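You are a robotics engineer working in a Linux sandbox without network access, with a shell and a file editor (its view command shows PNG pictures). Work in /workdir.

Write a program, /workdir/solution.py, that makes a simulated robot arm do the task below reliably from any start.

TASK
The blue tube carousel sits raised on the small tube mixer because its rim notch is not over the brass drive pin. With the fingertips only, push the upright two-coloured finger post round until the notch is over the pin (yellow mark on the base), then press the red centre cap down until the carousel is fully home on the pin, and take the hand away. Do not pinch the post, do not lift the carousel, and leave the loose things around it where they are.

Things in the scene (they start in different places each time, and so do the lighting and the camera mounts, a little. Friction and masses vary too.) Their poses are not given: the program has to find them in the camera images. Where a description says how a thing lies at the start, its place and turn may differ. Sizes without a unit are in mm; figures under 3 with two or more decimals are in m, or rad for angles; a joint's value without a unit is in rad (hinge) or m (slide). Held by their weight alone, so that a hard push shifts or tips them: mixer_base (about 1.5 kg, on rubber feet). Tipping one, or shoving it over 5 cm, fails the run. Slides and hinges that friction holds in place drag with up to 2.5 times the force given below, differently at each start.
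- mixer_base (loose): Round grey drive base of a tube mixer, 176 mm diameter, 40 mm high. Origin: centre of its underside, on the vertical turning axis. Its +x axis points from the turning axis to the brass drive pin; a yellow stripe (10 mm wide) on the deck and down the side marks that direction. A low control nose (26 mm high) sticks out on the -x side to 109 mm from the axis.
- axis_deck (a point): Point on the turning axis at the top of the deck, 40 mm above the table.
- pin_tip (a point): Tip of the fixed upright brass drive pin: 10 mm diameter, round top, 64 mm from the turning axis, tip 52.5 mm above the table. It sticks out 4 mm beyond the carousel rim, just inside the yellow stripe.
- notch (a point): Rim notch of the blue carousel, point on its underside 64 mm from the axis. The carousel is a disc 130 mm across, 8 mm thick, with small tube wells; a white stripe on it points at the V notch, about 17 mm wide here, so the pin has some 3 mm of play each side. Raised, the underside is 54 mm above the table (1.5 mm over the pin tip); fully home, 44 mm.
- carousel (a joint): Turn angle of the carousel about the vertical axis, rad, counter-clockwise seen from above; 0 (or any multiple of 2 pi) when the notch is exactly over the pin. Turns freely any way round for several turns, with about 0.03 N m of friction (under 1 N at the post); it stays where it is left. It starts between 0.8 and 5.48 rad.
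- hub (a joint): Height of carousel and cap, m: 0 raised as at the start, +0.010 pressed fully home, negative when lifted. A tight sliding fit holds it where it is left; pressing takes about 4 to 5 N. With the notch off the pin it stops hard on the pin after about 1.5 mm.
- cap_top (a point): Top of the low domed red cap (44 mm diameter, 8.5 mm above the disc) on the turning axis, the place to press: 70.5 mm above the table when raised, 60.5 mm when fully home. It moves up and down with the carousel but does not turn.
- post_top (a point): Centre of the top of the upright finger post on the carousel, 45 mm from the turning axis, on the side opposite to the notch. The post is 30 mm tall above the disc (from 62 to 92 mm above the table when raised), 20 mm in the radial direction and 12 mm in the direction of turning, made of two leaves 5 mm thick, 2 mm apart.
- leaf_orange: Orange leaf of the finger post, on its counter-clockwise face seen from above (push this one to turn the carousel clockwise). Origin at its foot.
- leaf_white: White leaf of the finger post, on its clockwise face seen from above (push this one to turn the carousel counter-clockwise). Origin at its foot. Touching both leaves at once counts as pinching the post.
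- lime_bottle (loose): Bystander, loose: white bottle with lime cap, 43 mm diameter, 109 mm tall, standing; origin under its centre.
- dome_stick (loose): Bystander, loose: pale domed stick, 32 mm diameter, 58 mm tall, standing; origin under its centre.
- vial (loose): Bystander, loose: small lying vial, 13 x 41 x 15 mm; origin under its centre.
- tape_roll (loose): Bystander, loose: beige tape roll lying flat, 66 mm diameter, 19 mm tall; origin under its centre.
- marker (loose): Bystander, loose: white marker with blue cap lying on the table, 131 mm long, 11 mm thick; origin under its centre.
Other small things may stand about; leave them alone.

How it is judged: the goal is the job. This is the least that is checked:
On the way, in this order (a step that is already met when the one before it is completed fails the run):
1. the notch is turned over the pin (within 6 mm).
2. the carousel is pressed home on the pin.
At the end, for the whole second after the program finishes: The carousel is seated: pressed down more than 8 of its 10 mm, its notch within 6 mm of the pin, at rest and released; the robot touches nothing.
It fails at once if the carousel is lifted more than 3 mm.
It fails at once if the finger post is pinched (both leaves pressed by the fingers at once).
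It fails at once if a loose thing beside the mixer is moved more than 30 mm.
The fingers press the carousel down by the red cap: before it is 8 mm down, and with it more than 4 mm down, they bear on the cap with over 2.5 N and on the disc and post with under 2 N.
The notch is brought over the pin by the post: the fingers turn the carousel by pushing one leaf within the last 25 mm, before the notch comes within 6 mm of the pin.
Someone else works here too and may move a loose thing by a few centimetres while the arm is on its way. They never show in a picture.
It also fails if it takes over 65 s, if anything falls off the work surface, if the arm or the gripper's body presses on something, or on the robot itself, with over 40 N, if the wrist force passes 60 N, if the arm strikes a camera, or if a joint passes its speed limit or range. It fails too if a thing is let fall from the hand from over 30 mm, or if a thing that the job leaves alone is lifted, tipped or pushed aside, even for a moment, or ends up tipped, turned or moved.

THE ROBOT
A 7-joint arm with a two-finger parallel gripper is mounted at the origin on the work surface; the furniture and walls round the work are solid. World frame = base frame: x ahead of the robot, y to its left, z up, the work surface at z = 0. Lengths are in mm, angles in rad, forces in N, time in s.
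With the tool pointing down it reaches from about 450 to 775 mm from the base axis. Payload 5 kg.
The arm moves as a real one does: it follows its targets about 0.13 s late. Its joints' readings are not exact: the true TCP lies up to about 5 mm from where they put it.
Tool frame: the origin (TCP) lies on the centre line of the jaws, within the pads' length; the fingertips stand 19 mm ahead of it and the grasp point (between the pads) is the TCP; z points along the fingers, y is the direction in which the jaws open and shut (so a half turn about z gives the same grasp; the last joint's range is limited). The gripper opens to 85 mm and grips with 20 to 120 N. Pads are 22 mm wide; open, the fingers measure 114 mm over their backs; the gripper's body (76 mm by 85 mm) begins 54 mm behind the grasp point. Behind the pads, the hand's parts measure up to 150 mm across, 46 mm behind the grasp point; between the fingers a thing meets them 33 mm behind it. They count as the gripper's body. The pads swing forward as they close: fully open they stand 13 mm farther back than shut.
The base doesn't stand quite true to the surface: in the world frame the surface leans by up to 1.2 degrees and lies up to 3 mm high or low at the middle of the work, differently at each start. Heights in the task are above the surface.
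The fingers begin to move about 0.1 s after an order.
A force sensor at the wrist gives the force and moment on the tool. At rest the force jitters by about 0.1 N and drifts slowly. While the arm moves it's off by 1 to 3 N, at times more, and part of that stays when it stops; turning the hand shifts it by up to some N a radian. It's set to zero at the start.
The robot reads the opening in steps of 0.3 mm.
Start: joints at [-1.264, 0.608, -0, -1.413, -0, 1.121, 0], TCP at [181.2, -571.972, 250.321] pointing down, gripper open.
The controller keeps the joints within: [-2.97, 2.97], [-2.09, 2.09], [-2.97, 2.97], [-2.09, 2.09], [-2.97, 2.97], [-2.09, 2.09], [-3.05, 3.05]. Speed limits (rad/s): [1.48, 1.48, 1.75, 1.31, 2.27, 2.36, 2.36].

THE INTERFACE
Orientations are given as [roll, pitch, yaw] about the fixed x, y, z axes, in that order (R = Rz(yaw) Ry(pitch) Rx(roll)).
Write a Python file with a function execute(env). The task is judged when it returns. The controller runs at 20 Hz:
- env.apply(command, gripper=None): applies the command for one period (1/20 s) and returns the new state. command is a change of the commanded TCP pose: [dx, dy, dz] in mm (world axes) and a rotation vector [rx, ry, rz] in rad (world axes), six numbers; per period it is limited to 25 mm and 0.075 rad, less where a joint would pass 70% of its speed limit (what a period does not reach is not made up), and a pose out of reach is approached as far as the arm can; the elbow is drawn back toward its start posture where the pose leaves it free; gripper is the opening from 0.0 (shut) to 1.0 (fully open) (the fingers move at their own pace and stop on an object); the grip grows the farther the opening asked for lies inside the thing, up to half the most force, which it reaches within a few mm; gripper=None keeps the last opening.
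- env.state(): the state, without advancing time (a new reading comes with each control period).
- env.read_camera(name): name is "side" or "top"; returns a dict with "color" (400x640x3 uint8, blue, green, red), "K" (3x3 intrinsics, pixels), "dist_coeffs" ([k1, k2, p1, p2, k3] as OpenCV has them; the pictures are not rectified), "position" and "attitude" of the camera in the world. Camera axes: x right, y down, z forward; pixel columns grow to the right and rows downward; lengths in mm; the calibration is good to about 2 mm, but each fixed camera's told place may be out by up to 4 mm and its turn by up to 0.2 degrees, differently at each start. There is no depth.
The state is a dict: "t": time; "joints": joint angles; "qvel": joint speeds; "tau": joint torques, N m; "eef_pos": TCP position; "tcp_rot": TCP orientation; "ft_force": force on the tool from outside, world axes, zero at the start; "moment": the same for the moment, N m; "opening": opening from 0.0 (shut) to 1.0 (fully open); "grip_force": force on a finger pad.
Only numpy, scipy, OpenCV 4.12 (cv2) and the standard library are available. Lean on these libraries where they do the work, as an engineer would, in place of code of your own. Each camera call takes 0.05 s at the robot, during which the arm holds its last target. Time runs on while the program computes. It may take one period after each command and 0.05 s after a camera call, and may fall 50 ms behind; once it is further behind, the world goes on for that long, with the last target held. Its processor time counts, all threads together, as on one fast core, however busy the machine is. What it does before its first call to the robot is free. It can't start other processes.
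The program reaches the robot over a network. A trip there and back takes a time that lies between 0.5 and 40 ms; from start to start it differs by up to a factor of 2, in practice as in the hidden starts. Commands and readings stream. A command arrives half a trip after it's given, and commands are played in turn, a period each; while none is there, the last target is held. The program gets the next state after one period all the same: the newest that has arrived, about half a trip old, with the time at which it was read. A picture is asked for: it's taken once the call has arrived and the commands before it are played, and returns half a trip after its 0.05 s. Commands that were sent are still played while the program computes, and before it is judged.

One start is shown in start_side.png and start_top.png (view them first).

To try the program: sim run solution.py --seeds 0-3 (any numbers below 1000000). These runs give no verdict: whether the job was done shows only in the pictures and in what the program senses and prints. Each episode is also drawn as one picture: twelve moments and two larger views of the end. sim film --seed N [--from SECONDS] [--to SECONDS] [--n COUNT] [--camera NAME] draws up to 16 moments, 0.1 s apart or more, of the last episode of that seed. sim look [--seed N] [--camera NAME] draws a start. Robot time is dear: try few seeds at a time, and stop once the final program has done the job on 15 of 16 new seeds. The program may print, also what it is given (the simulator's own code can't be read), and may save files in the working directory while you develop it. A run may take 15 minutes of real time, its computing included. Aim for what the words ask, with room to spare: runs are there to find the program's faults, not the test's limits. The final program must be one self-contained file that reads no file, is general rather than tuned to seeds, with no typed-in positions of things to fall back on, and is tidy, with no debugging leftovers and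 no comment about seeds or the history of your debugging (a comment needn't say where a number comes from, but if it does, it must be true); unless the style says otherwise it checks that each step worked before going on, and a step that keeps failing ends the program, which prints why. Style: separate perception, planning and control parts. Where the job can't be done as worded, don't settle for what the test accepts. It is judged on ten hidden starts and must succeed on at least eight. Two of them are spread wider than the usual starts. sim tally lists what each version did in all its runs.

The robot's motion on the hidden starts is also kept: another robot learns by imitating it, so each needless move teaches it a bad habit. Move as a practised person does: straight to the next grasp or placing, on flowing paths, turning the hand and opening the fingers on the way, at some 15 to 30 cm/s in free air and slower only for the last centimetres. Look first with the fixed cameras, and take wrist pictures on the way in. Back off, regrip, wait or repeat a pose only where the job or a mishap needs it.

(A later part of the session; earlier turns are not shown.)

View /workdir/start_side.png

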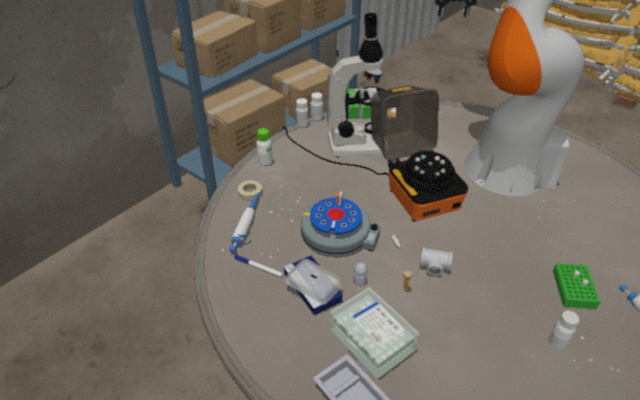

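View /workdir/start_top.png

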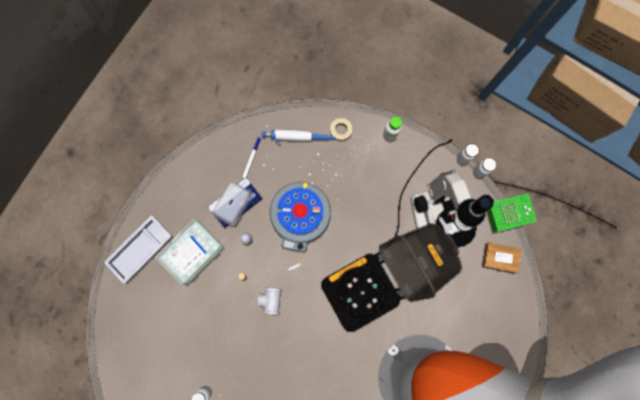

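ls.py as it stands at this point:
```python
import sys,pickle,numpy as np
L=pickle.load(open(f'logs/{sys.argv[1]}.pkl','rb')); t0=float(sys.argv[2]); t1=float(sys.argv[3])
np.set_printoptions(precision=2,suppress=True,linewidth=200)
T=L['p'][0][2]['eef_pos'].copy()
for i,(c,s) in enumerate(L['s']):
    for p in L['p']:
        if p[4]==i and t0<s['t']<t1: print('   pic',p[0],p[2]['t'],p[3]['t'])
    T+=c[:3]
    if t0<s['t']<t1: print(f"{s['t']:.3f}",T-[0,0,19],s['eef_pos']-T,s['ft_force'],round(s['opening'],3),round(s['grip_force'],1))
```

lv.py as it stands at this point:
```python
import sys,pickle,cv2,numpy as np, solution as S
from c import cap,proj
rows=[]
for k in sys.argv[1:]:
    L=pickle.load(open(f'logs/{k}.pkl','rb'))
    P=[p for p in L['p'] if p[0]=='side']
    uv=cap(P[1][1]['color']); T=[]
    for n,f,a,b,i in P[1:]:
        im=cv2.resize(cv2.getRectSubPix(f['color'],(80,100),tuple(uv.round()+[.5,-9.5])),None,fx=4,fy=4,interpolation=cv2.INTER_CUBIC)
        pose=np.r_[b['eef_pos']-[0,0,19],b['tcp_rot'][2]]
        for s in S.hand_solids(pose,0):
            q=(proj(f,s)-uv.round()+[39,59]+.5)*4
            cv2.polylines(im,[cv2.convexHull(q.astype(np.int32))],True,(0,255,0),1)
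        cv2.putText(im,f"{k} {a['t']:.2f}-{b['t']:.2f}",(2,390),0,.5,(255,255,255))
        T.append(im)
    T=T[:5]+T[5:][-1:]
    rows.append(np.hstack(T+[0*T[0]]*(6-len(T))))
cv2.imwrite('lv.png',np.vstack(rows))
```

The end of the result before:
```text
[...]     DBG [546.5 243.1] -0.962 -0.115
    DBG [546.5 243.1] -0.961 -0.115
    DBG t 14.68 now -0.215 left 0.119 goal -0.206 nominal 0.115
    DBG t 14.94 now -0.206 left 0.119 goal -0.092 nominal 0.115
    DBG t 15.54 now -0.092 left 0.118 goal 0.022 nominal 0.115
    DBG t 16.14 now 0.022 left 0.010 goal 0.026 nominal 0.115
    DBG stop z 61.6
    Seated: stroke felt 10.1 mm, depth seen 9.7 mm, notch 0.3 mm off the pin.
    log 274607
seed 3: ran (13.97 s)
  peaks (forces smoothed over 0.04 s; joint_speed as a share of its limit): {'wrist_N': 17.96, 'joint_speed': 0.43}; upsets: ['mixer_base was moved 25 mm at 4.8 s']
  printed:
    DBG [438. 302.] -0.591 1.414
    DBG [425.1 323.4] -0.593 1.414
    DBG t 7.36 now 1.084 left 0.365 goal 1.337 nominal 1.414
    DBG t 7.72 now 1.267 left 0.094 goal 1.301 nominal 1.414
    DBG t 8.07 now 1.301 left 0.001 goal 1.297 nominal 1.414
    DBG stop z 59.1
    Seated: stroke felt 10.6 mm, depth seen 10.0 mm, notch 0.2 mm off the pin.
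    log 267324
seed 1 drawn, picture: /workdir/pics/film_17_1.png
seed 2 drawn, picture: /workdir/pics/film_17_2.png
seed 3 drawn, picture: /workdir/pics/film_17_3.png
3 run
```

```bash
cd /workdir; python ls.py 274607 4.0 9.2; echo; python ls.py 267324 4.3 8.8; python lv.py 274607 267324 317845
```

View /workdir/lv.png

```bash
cd /workdir; sim film --seed 2 --from 4.4 --to 5.5 --n 12 --camera side
```

```text
4.008 [539.57 162.97 304.24] [ 3.44 -8.86 31.77] [ 0.68  1.09 -0.29] 0.0 0.0
4.058 [538.69 165.46 290.49] [ 3.   -7.38 32.18] [ 0.9   0.23 -0.97] 0.0 0.0
4.108 [537.97 167.49 276.66] [ 2.6  -6.09 32.54] [-0.7  -0.09  0.51] 0.0 0.0
4.158 [537.39 169.12 262.77] [ 2.23 -4.96 32.78] [-1.94  0.48  0.66] 0.0 0.0
4.208 [536.93 170.38 248.83] [ 1.89 -3.97 32.95] [-0.61  0.67  0.39] 0.0 0.0
4.258 [536.59 171.32 234.95] [ 1.58 -3.07 32.99] [ 1.08 -0.16  0.12] 0.0 0.0
4.308 [536.37 171.93 222.29] [ 1.27 -2.24 31.79] [ 0.14 -0.04 -0.28] 0.0 0.0
4.358 [536.23 172.29 210.88] [ 0.96 -1.53 29.71] [-1.21 -0.4  -1.01] 0.0 0.0
4.408 [536.17 172.47 200.71] [ 0.67 -0.95 27.15] [-1.18 -0.11 -1.1 ] 0.0 0.0
4.458 [536.14 172.54 191.78] [ 0.44 -0.53 24.37] [-0.61  0.4  -0.66] 0.0 0.0
   pic side 4.4583 4.5083
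4.558 [536.14 172.52 183.78] [-0.03 -0.15 14.63] [ 0.22  0.03 -1.08] 0.0 0.0
4.608 [536.13 172.51 175.78] [ 0.05 -0.03 16.63] [ 0.13 -1.17  1.13] 0.0 0.0
4.658 [536.13 172.5  167.78] [ 0.14  0.04 17.92] [-0.2  -0.26  1.14] 0.0 0.0
4.708 [536.12 172.49 159.78] [ 0.17  0.05 18.54] [ 0.16 -0.97  1.07] 0.0 0.0
4.758 [536.12 172.49 151.78] [ 0.15  0.06 18.81] [ 0.12 -0.17  0.14] 0.0 0.0
4.808 [536.12 172.48 143.78] [ 0.14  0.06 18.94] [ 0.49  0.46 -0.37] 0.0 0.0
4.858 [536.12 172.48 135.78] [ 0.14  0.06 19.  ] [ 0.54 -0.45 -0.56] 0.0 0.0
4.908 [536.12 172.47 128.4 ] [ 0.13  0.05 18.41] [-0.42 -0.73 -0.64] 0.0 0.0
4.958 [536.12 172.47 121.76] [ 0.1   0.04 17.26] [-0.85 -0.56 -0.95] 0.0 0.0
5.008 [536.12 172.47 115.79] [ 0.07  0.03 15.86] [-0.09 -0.73 -1.47] 0.0 0.0
5.058 [536.12 172.47 110.41] [ 0.1   0.04 14.46] [-0.42 -0.61 -0.88] 0.0 0.0
5.108 [536.12 172.47 105.57] [ 0.02  0.03 13.04] [ 0.12 -1.13 -1.21] 0.0 0.0
5.158 [536.12 172.47 101.21] [ 0.    0.01 11.77] [-0.37 -0.66 -0.23] 0.0 0.0
5.208 [536.12 172.47  97.29] [ 0.01  0.01 10.66] [-0.49 -0.82 -1.01] 0.0 0.0
5.258 [536.12 172.47  93.76] [-0.01 -0.    9.56] [ 0.25 -0.32 -0.19] 0.0 0.0
5.308 [536.12 172.47  90.59] [-0.02 -0.01  8.6 ] [-0.27  0.09 -1.1 ] 0.0 0.0
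5.358 [536.12 172.47  87.59] [-0.03 -0.01  7.88] [-0.54 -0.08 -0.19] 0.0 0.0
5.408 [536.41 172.61  84.62] [-0.31 -0.14  7.45] [-0.72  0.31  0.17] 0.0 0.0
5.458 [537.68 173.21  81.99] [-1.47 -0.68  6.92] [-0.67 -0.75 -0.49] 0.0 0.0
5.508 [539.75 174.17  80.06] [-3.05 -1.42  5.89] [-1.61 -0.66 -0.39] 0.0 0.0
5.558 [542.2  175.31  78.78] [-4.42 -2.07  4.6 ] [-1.38 -0.1   0.11] 0.0 0.0
5.608 [544.82 176.53  77.95] [-5.35 -2.5   3.36] [-0.68 -0.33 -0.34] 0.0 0.0
5.658 [547.49 177.77  77.44] [-5.9  -2.75  2.33] [-0.49 -0.57 -0.69] 0.0 0.0
5.708 [550.2  179.03  77.14] [-6.19 -2.89  1.54] [ 0.24 -0.89 -0.02] 0.0 0.0
5.758 [552.92 180.3   77.02] [-6.35 -2.96  0.94] [-0.04 -0.77  0.19] 0.0 0.0
5.808 [555.46 181.85  77.  ] [-6.26 -3.27  0.49] [-0.22 -0.41 -0.65] 0.0 0.0
5.858 [557.74 183.8   77.  ] [-5.89 -3.9   0.23] [-0.31 -1.59 -0.08] 0.0 0.0
5.908 [559.89 185.89  77.  ] [-5.56 -4.38  0.1 ] [ 0.08 -1.26  0.32] 0.0 0.0
5.958 [561.91 188.11  77.  ] [-5.34 -4.82 -0.01] [-2.61  0.03  0.84] -0.0 0.8
6.008 [563.79 190.45  77.  ] [-5.04 -5.15 -0.03] [-2.88 -0.2   1.63] -0.0 1.3
6.058 [565.51 192.9   77.  ] [-4.78 -5.44 -0.06] [-4.29 -0.24  3.29] -0.0 1.9
6.108 [567.08 195.46  77.  ] [-4.51 -5.71 -0.08] [-5.45  0.23  2.97] -0.0 2.7
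6.158 [568.49 198.11  77.  ] [-4.28 -5.96 -0.12] [-7.25  0.67  3.33] -0.0 3.7
6.208 [569.73 200.84  77.  ] [-3.96 -6.19 -0.13] [-7.32 -0.29  3.93] -0.0 3.5
6.258 [570.8  203.64  77.  ] [-3.56 -6.43 -0.12] [-7.04 -2.37  4.76] -0.0 3.6
6.308 [571.7 206.5  77. ] [-3.14 -6.67 -0.11] [-7.05 -1.25  4.71] -0.0 3.7
6.358 [572.41 209.42  77.  ] [-2.71 -6.86 -0.1 ] [-7.85 -1.5   5.12] -0.0 3.8
6.408 [572.93 212.37  77.  ] [-2.27 -7.04 -0.09] [-7.43 -3.08  5.58] -0.0 3.8
6.458 [573.27 215.35  77.  ] [-1.82 -7.18 -0.09] [-7.04 -3.02  6.18] -0.0 3.8
6.508 [573.43 218.35  77.  ] [-1.36 -7.3  -0.08] [-6.55 -4.39  6.39] -0.0 3.9
6.558 [573.4  221.34  77.  ] [-0.89 -7.38 -0.08] [-5.43 -4.87  5.33] -0.0 3.9
6.608 [573.18 224.34  77.  ] [-0.42 -7.44 -0.07] [-6.11 -5.34  4.94] -0.0 3.9
6.658 [572.78 227.31  77.  ] [ 0.06 -7.47 -0.06] [-6.08 -6.43  5.08] -0.0 3.9
6.708 [572.19 230.25  77.  ] [ 0.54 -7.48 -0.06] [-3.87 -5.58  4.96] -0.0 3.9
6.758 [571.42 233.15  77.  ] [ 1.01 -7.44 -0.05] [-3.52 -6.22  5.74] -0.0 3.9
6.808 [570.48 236.    77.  ] [ 1.48 -7.38 -0.04] [-2.66 -6.03  7.  ] -0.0 3.9
6.858 [569.35 238.78  77.  ] [ 1.95 -7.29 -0.03] [-3.12 -6.54  6.37] -0.0 3.9
6.908 [568.05 241.48  77.  ] [ 2.42 -7.16 -0.02] [-3.79 -6.86  6.51] -0.0 3.9
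6.958 [566.59 244.1   77.  ] [ 2.87 -7.   -0.01] [-2.33 -7.1   6.17] -0.0 3.9
7.008 [564.97 246.62  77.  ] [ 3.31 -6.83 -0.  ] [-1.5  -7.59  6.17] -0.0 3.9
7.058 [563.19 249.04  77.  ] [ 3.73 -6.6   0.02] [-1.26 -7.52  5.76] -0.0 3.9
7.108 [561.27 251.34  77.  ] [ 4.15 -6.37  0.03] [-0.36 -7.29  6.63] -0.0 3.9
7.158 [559.2  253.52  77.  ] [ 4.55 -6.11  0.05] [ 0.18 -7.87  6.62] -0.0 3.9
7.208 [557.01 255.56  77.  ] [ 4.92 -5.81  0.05] [ 0.52 -7.46  6.34] -0.0 3.9
7.258 [554.69 257.47  77.  ] [ 5.26 -5.5   0.05] [ 0.71 -7.9   6.06] -0.0 3.8
7.308 [552.26 259.22  77.  ] [ 5.62 -5.15  0.08] [ 1.34 -7.5   5.87] -0.0 3.8
7.358 [549.72 260.82  77.  ] [ 5.94 -4.8   0.09] [ 1.65 -6.67  5.88] -0.0 3.8
7.408 [547.09 262.26  77.  ] [ 6.24 -4.42  0.1 ] [ 2.16 -7.87  5.43] -0.0 3.7
7.458 [544.38 263.53  77.  ] [ 6.5  -4.01  0.12] [ 2.82 -7.12  5.17] -0.0 3.7
7.508 [541.58 264.63  77.  ] [ 6.74 -3.6   0.13] [ 3.97 -6.78  4.5 ] -0.0 3.7
7.558 [538.73 265.55  77.  ] [ 6.95 -3.16  0.14] [ 4.12 -6.23  5.38] -0.0 3.7
7.608 [535.83 266.3   77.  ] [ 7.14 -2.72  0.15] [ 4.4  -6.28  5.79] -0.0 3.6
7.658 [533.09 266.83  77.  ] [ 7.09 -2.24  0.15] [ 5.28 -5.85  4.45] -0.0 3.6
   pic side 7.6583 7.7167
   pic side 7.7167 7.7667
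   pic side 7.7667 7.8167
7.867 [533.09 266.82  79.85] [ 0.82 -0.42 -2.58] [ 4.3  -4.86  2.97] -0.0 3.5
7.917 [533.09 266.82  83.95] [ 0.52 -0.47 -5.93] [ 3.95 -3.91 -3.5 ] -0.0 2.6
7.967 [533.1  266.81  89.3 ] [ 0.15 -0.4  -9.28] [ 2.3  -3.31 -4.99] -0.0 2.0
8.017 [533.11 266.78  95.9 ] [  0.    -0.41 -12.44] [ 2.07 -3.12 -4.32] -0.0 1.8
8.067 [533.13 266.74 103.75] [ -0.04  -0.34 -15.47] [ 0.59 -1.15 -2.47] -0.0 1.1
8.117 [533.17 266.67 112.85] [ -0.08  -0.14 -18.41] [ 0.19  0.6  -0.35] -0.0 0.0
8.167 [533.22 266.57 123.2 ] [ -0.11   0.04 -21.36] [ 0.2  -0.61 -1.34] 0.0 0.0
8.217 [533.3  266.41 134.8 ] [ -0.11   0.14 -24.33] [-0.64 -0.18 -1.24] 0.0 0.0
8.267 [533.4  266.2  147.65] [ -0.11   0.25 -27.31] [-0.74  0.05 -1.6 ] 0.0 0.0
8.317 [533.55 265.9  161.64] [ -0.13   0.41 -30.19] [-0.    0.25 -1.18] 0.0 0.0
8.367 [533.73 265.55 175.64] [ -0.14   0.57 -31.88] [-0.43  0.19 -0.7 ] 0.0 0.0
8.417 [533.95 265.11 189.63] [ -0.14   0.76 -32.69] [ 0.72 -0.56 -0.66] 0.0 0.0
8.467 [534.2  264.6  203.62] [ -0.16   0.94 -33.07] [ 0.83 -0.89 -0.21] 0.0 0.0
8.517 [534.49 264.01 217.6 ] [ -0.21   1.14 -33.24] [-0.32 -0.45  0.03] 0.0 0.0
8.567 [534.84 263.31 231.58] [ -0.28   1.36 -33.3 ] [ 0.41 -0.21 -0.74] 0.0 0.0
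8.617 [535.23 262.52 245.55] [ -0.38   1.6  -33.33] [-0.63 -0.41 -1.4 ] 0.0 0.0
8.667 [535.67 261.6  259.51] [ -0.49   1.84 -33.33] [ 0.43  0.76 -0.29] 0.0 0.0
8.717 [536.18 260.56 273.46] [ -0.62   2.13 -33.33] [ 0.46  0.04 -1.16] 0.0 0.0
8.767 [536.76 259.37 287.4 ] [ -0.76   2.45 -33.31] [-0.19  0.19 -0.69] 0.0 0.0
8.817 [537.42 258.   301.32] [ -0.92   2.82 -33.27] [-0.08 -0.34 -0.18] 0.0 0.0
8.867 [538.17 256.43 315.21] [ -1.11   3.24 -33.23] [-0.29  0.34  0.48] 0.0 0.0
8.917 [539.02 254.64 329.07] [ -1.33   3.73 -33.16] [-0.45  0.49 -0.5 ] 0.0 0.0
8.967 [540.   252.55 342.88] [ -1.58   4.31 -33.08] [-0.5   0.1  -0.53] 0.0 0.0
9.017 [541.13 250.13 356.62] [ -1.88   5.01 -32.95] [-1.35  0.13  0.09] 0.0 0.0
9.067 [542.44 247.26 370.26] [ -2.24   5.87 -32.77] [-0.08 -0.07 -0.29] 0.0 0.0
9.117 [544.01 243.8  383.73] [ -2.71   6.99 -32.49] [0.03 0.08 0.47] 0.0 0.0
9.167 [545.9  239.54 396.93] [ -3.31   8.46 -32.04] [ 0.07 -0.63 -0.65] 0.0 0.0

4.308 [505.41 283.77 371.97] [ 11.44 -19.86  23.68] [-0.08  0.16  0.62] 0.0 0.0
4.358 [501.59 290.16 360.12] [ 10.57 -17.62  25.86] [-0.17 -0.86  0.3 ] 0.0 0.0
4.408 [498.22 295.67 347.7 ] [  9.57 -15.35  27.65] [-0.11  1.06  0.08] 0.0 0.0
4.458 [495.27 300.37 334.85] [  8.56 -13.23  29.08] [-1.19  0.43  0.68] 0.0 0.0
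4.508 [492.72 304.36 321.68] [  7.57 -11.33  30.18] [-0.61  1.18 -0.61] 0.0 0.0
4.558 [490.54 307.71 308.27] [ 6.63 -9.61 31.03] [-0.79  1.07 -0.43] 0.0 0.0
4.608 [488.7  310.49 294.67] [ 5.74 -8.06 31.66] [-0.32  0.89 -0.12] 0.0 0.0
4.658 [487.17 312.79 280.94] [ 4.92 -6.7  32.1 ] [-0.07  0.36  0.29] 0.0 0.0
4.708 [485.94 314.63 267.12] [ 4.16 -5.47 32.49] [ 0.16  0.87 -0.24] 0.0 0.0
4.758 [484.95 316.08 253.23] [ 3.47 -4.39 32.75] [-0.92  0.74 -0.82] 0.0 0.0
4.808 [484.2  317.18 239.3 ] [ 2.85 -3.43 32.94] [-0.66  0.77 -1.18] 0.0 0.0
4.858 [483.69 317.93 226.25] [ 2.24 -2.54 32.18] [-0.33  0.87 -1.44] 0.0 0.0
4.908 [483.38 318.38 214.44] [ 1.67 -1.75 30.38] [-0.73  1.3  -1.78] 0.0 0.0
4.958 [483.2  318.63 203.86] [ 1.16 -1.12 27.97] [-0.56  0.44 -1.73] 0.0 0.0
5.008 [483.14 318.73 194.54] [ 0.74 -0.64 25.27] [ 0.28 -0.05 -1.26] 0.0 0.0
5.058 [483.12 318.75 190.  ] [ 0.42 -0.31 18.96] [ 0.25 -0.22 -2.17] 0.0 0.0
   pic side 5.0583 5.1083
5.158 [480.86 322.5  183.31] [ 2.16 -3.83 11.48] [ 0.34 -1.42 -1.31] 0.0 0.0
5.208 [478.72 326.04 176.46] [ 3.78 -6.21 13.73] [-0.02 -1.61  0.14] 0.0 0.0
5.258 [476.74 329.32 169.44] [ 4.46 -7.13 15.28] [ 0.72 -1.42  0.3 ] 0.0 0.0
5.308 [474.94 332.3  162.24] [ 4.52 -7.18 16.24] [ 0.51 -0.62 -0.18] 0.0 0.0
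5.358 [473.36 334.91 154.84] [ 4.25 -6.75 16.88] [0.25 0.07 0.39] 0.0 0.0
5.408 [472.04 337.09 147.26] [ 3.79 -6.   17.46] [-0.24 -0.1   0.17] 0.0 0.0
5.458 [471.05 338.73 139.5 ] [ 3.18 -4.99 17.95] [-0.39  0.44  0.14] 0.0 0.0
5.508 [470.46 339.71 131.84] [ 2.42 -3.72 18.14] [-0.53  0.33 -1.22] 0.0 0.0
5.558 [470.29 339.99 124.86] [ 1.51 -2.25 17.53] [ 0.32  0.17 -0.72] 0.0 0.0
5.608 [470.29 339.99 118.58] [ 0.8  -1.09 16.4 ] [-0.11 -0.01 -0.62] 0.0 0.0
5.658 [470.29 339.99 112.92] [ 0.39 -0.47 15.05] [-0.62  0.12 -0.5 ] 0.0 0.0
5.708 [470.29 339.99 107.83] [ 0.16 -0.2  13.66] [-0.44  0.78  0.2 ] 0.0 0.0
5.758 [470.29 339.99 103.24] [ 0.08 -0.07 12.41] [-0.04  0.01 -0.25] 0.0 0.0
5.808 [470.29 339.99  99.12] [ 0.03 -0.03 11.17] [-0.23 -0.09 -0.66] 0.0 0.0
5.858 [470.29 339.99  95.41] [-0.01 -0.01 10.05] [-0.44 -0.37 -1.1 ] 0.0 0.0
5.908 [470.29 339.99  92.07] [-0.02 -0.    9.04] [-1.3   0.08 -1.13] 0.0 0.0
5.958 [470.29 339.99  89.05] [-0.02 -0.    8.15] [ 0.27 -0.33 -0.68] 0.0 0.0
6.008 [470.26 340.03  86.06] [ 0.   -0.04  7.61] [-0.84  0.07 -0.9 ] 0.0 0.0
6.058 [469.8  340.76  83.2 ] [ 0.45 -0.74  7.21] [-0.58 -0.52  0.07] 0.0 0.0
6.108 [468.79 342.37  80.91] [ 1.33 -2.13  6.44] [ 0.14 -0.54 -0.11] 0.0 0.0
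6.158 [467.43 344.52  79.33] [ 2.22 -3.57  5.23] [ 0.17 -1.19 -0.53] 0.0 0.0
6.208 [465.93 346.9   78.31] [ 2.89 -4.65  3.91] [-0.15 -1.31 -0.57] 0.0 0.0
6.258 [464.37 349.38  77.66] [ 3.31 -5.32  2.77] [ 0.02  0.15 -0.61] 0.0 0.0
6.308 [462.78 351.89  77.26] [ 3.53 -5.69  1.87] [-0.3   0.08 -0.73] 0.0 0.0
6.358 [461.18 354.42  77.06] [ 3.67 -5.88  1.19] [-0.07  0.22 -1.2 ] 0.0 0.0
6.408 [459.58 356.96  77.  ] [ 3.74 -5.97  0.67] [ 0.36  0.25 -0.7 ] 0.0 0.0
6.458 [457.42 359.04  77.  ] [ 4.31 -5.55  0.33] [ 0.37 -0.24 -0.33] 0.0 0.0
6.508 [455.13 360.98  77.  ] [ 4.82 -5.07  0.15] [-0.18 -0.31 -0.04] 0.0 0.0
6.558 [452.73 362.78  77.  ] [ 5.28 -4.74  0.06] [-0.06 -0.03 -0.24] 0.0 0.0
6.608 [450.22 364.42  77.  ] [ 5.63 -4.36  0.01] [ 1.53 -0.11  0.38] -0.0 0.6
6.658 [447.62 365.9   77.  ] [ 5.94 -3.96 -0.01] [ 1.04  0.88 -0.83] 0.0 0.6
6.708 [444.92 367.22  77.  ] [ 6.17 -3.59 -0.04] [ 0.95  1.21 -1.  ] 0.0 0.6
6.758 [442.15 368.37  77.  ] [ 6.42 -3.14 -0.02] [ 2.07  1.39 -0.85] 0.0 0.6
6.808 [439.31 369.34  77.  ] [ 6.63 -2.74 -0.02] [ 1.3   0.82 -1.16] 0.0 0.6
6.858 [436.42 370.13  77.  ] [ 6.78 -2.31 -0.02] [ 1.12  1.55 -1.73] 0.0 0.6
6.908 [433.48 370.75  77.  ] [ 6.93 -1.88 -0.02] [ 1.56  0.6  -1.29] 0.0 0.6
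6.958 [430.51 371.17  77.  ] [ 7.03 -1.45 -0.02] [ 1.07  1.53 -1.6 ] 0.0 0.7
7.008 [427.52 371.41  77.  ] [ 7.11 -1.02 -0.03] [ 1.81  0.54 -1.92] -0.0 0.7
7.058 [424.53 371.47  77.  ] [ 7.16 -0.59 -0.03] [ 1.52  0.5  -1.31] -0.0 0.7
7.108 [421.53 371.34  77.  ] [ 7.18 -0.16 -0.04] [ 1.66  0.74 -1.87] 0.0 0.7
7.158 [418.55 371.02  77.  ] [ 7.18  0.27 -0.04] [ 0.94  0.03 -1.85] 0.0 0.6
7.208 [415.59 370.51  77.  ] [ 7.15  0.7  -0.04] [ 1.41  0.55 -1.79] 0.0 0.6
7.258 [412.67 369.83  77.  ] [ 7.1   1.13 -0.04] [ 1.03 -0.22 -1.83] 0.0 0.6
7.308 [411.56 369.52  77.  ] [ 5.3   1.01 -0.04] [ 0.28 -0.83 -1.95] 0.0 0.6
   pic side 7.3083 7.3583
7.408 [410.03 369.04  77.  ] [ 2.96  0.74 -0.01] [ 0.94 -0.12 -1.39] 0.0 0.6
7.458 [408.52 368.51  77.  ] [3.31 0.99 0.02] [ 1.11 -0.17 -0.91] 0.0 0.6
7.508 [407.03 367.93  77.  ] [3.51 1.18 0.01] [ 1.92 -0.22 -1.3 ] 0.0 0.6
7.558 [405.56 367.31  77.  ] [3.58 1.34 0.02] [ 1.79 -0.68 -0.98] 0.0 0.6
7.608 [404.11 366.63  77.  ] [3.58 1.47 0.02] [ 0.86 -0.08 -0.51] 0.0 0.6
7.658 [403.4  366.28  77.  ] [2.84 1.24 0.02] [ 0.68 -0.5  -0.72] 0.0 0.6
   pic side 7.6583 7.7167
7.767 [402.78 365.96  77.  ] [1.42 0.67 0.06] [ 0.9  -0.26 -0.84] 0.0 0.6
7.817 [402.17 365.63  77.  ] [1.43 0.77 0.04] [ 1.08 -0.45 -0.32] 0.0 0.6
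7.867 [401.94 365.51  77.  ] [1.16 0.53 0.02] [ 1.12 -0.6  -0.39] 0.0 0.6
7.917 [401.94 365.51  77.  ] [0.68 0.31 0.02] [ 0.8  -0.42 -0.47] 0.0 0.6
7.967 [401.94 365.51  77.  ] [0.39 0.17 0.03] [ 1.16 -0.11 -0.51] 0.0 0.6
8.017 [401.94 365.51  77.  ] [0.24 0.09 0.02] [ 0.89 -0.13 -0.41] 0.0 0.6
   pic side 8.0167 8.0667
8.117 [402.83 365.8   77.82] [-0.75 -0.24 -0.78] [ 0.78 -0.47 -0.78] 0.0 0.5
8.167 [404.79 365.97  79.36] [-2.51 -0.37 -2.08] [-0.92 -0.31 -1.3 ] 0.0 0.1
8.217 [407.92 365.34  81.31] [-4.8   0.37 -3.31] [-1.58 -0.18 -1.31] 0.0 0.0
8.267 [411.66 363.68  83.16] [-6.82  1.96 -3.92] [-1.3   0.33 -0.39] 0.0 0.0
8.317 [415.29 361.45  84.61] [-7.81  3.54 -3.8 ] [-1.08 -0.16 -0.22] 0.0 0.0
8.367 [418.8  358.89  85.78] [-8.16  4.84 -3.37] [-0.91 -0.08  0.09] 0.0 0.0
8.417 [422.2  356.11  86.75] [-8.16  5.75 -2.88] [-0.81 -0.45 -0.69] 0.0 0.0
8.467 [425.43 353.11  87.63] [-7.96  6.45 -2.5 ] [-0.37 -0.04 -0.18] 0.0 0.0
8.517 [428.34 349.78  88.46] [-7.49  7.16 -2.24] [ 0.46 -0.04 -0.4 ] 0.0 0.0
8.567 [430.7  346.03  89.2 ] [-6.66  8.   -2.02] [ 0.42  0.36 -0.72] 0.0 0.0
8.617 [432.1  341.81  89.77] [-5.18  8.96 -1.72] [-0.31  0.12 -0.36] 0.0 0.0
8.667 [432.03 337.35  90.05] [-2.76  9.79 -1.26] [0.11 0.26 0.  ] 0.0 0.0
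8.717 [430.4  333.18  89.97] [ 0.27  9.92 -0.62] [ 0.33 -0.06 -0.63] 0.0 0.0
8.767 [428.3  329.25  89.36] [2.65 9.68 0.31] [ 0.3  -0.01 -0.32] 0.0 0.0
```

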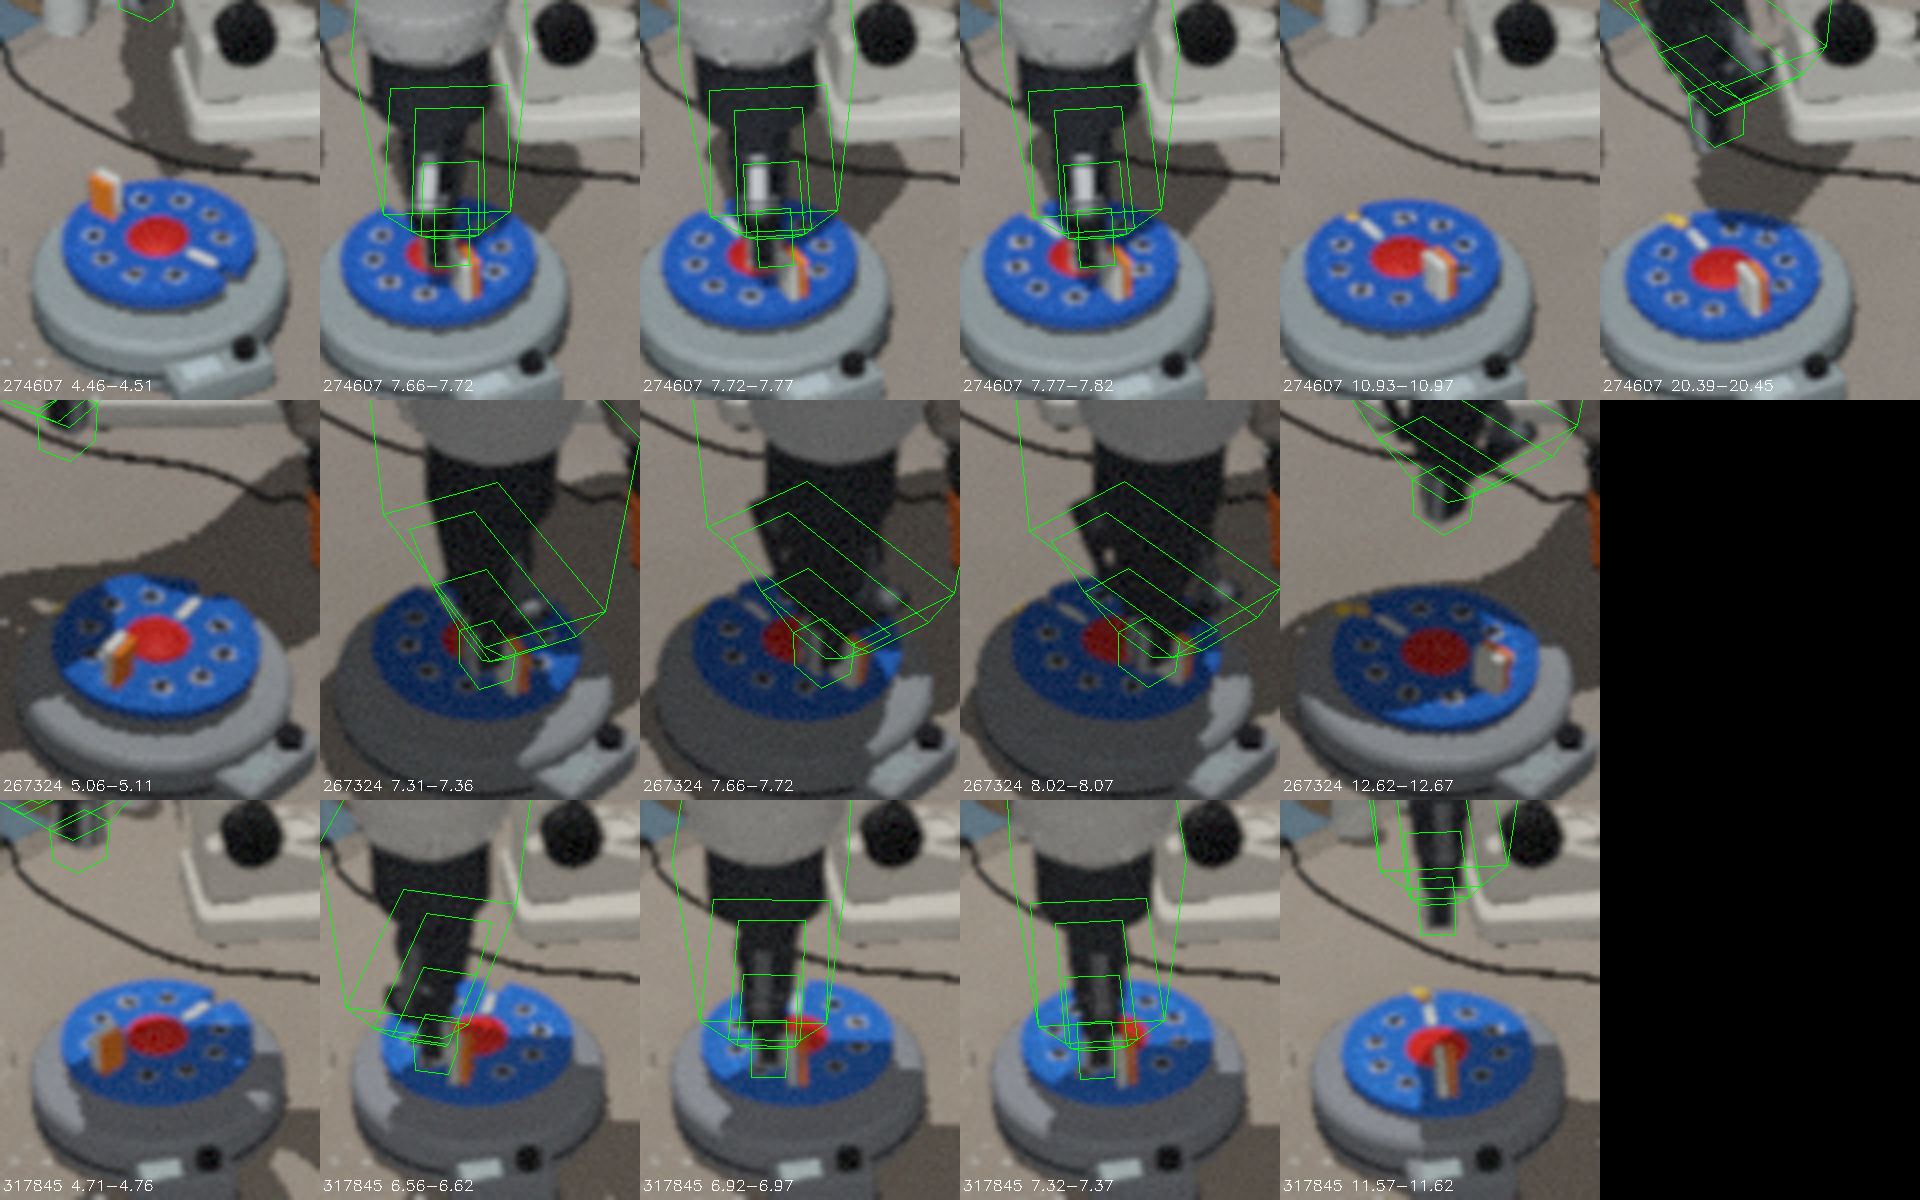

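```text
picture: /workdir/pics/part_0_2.png
```

View /workdir/pics/part_0_2.png

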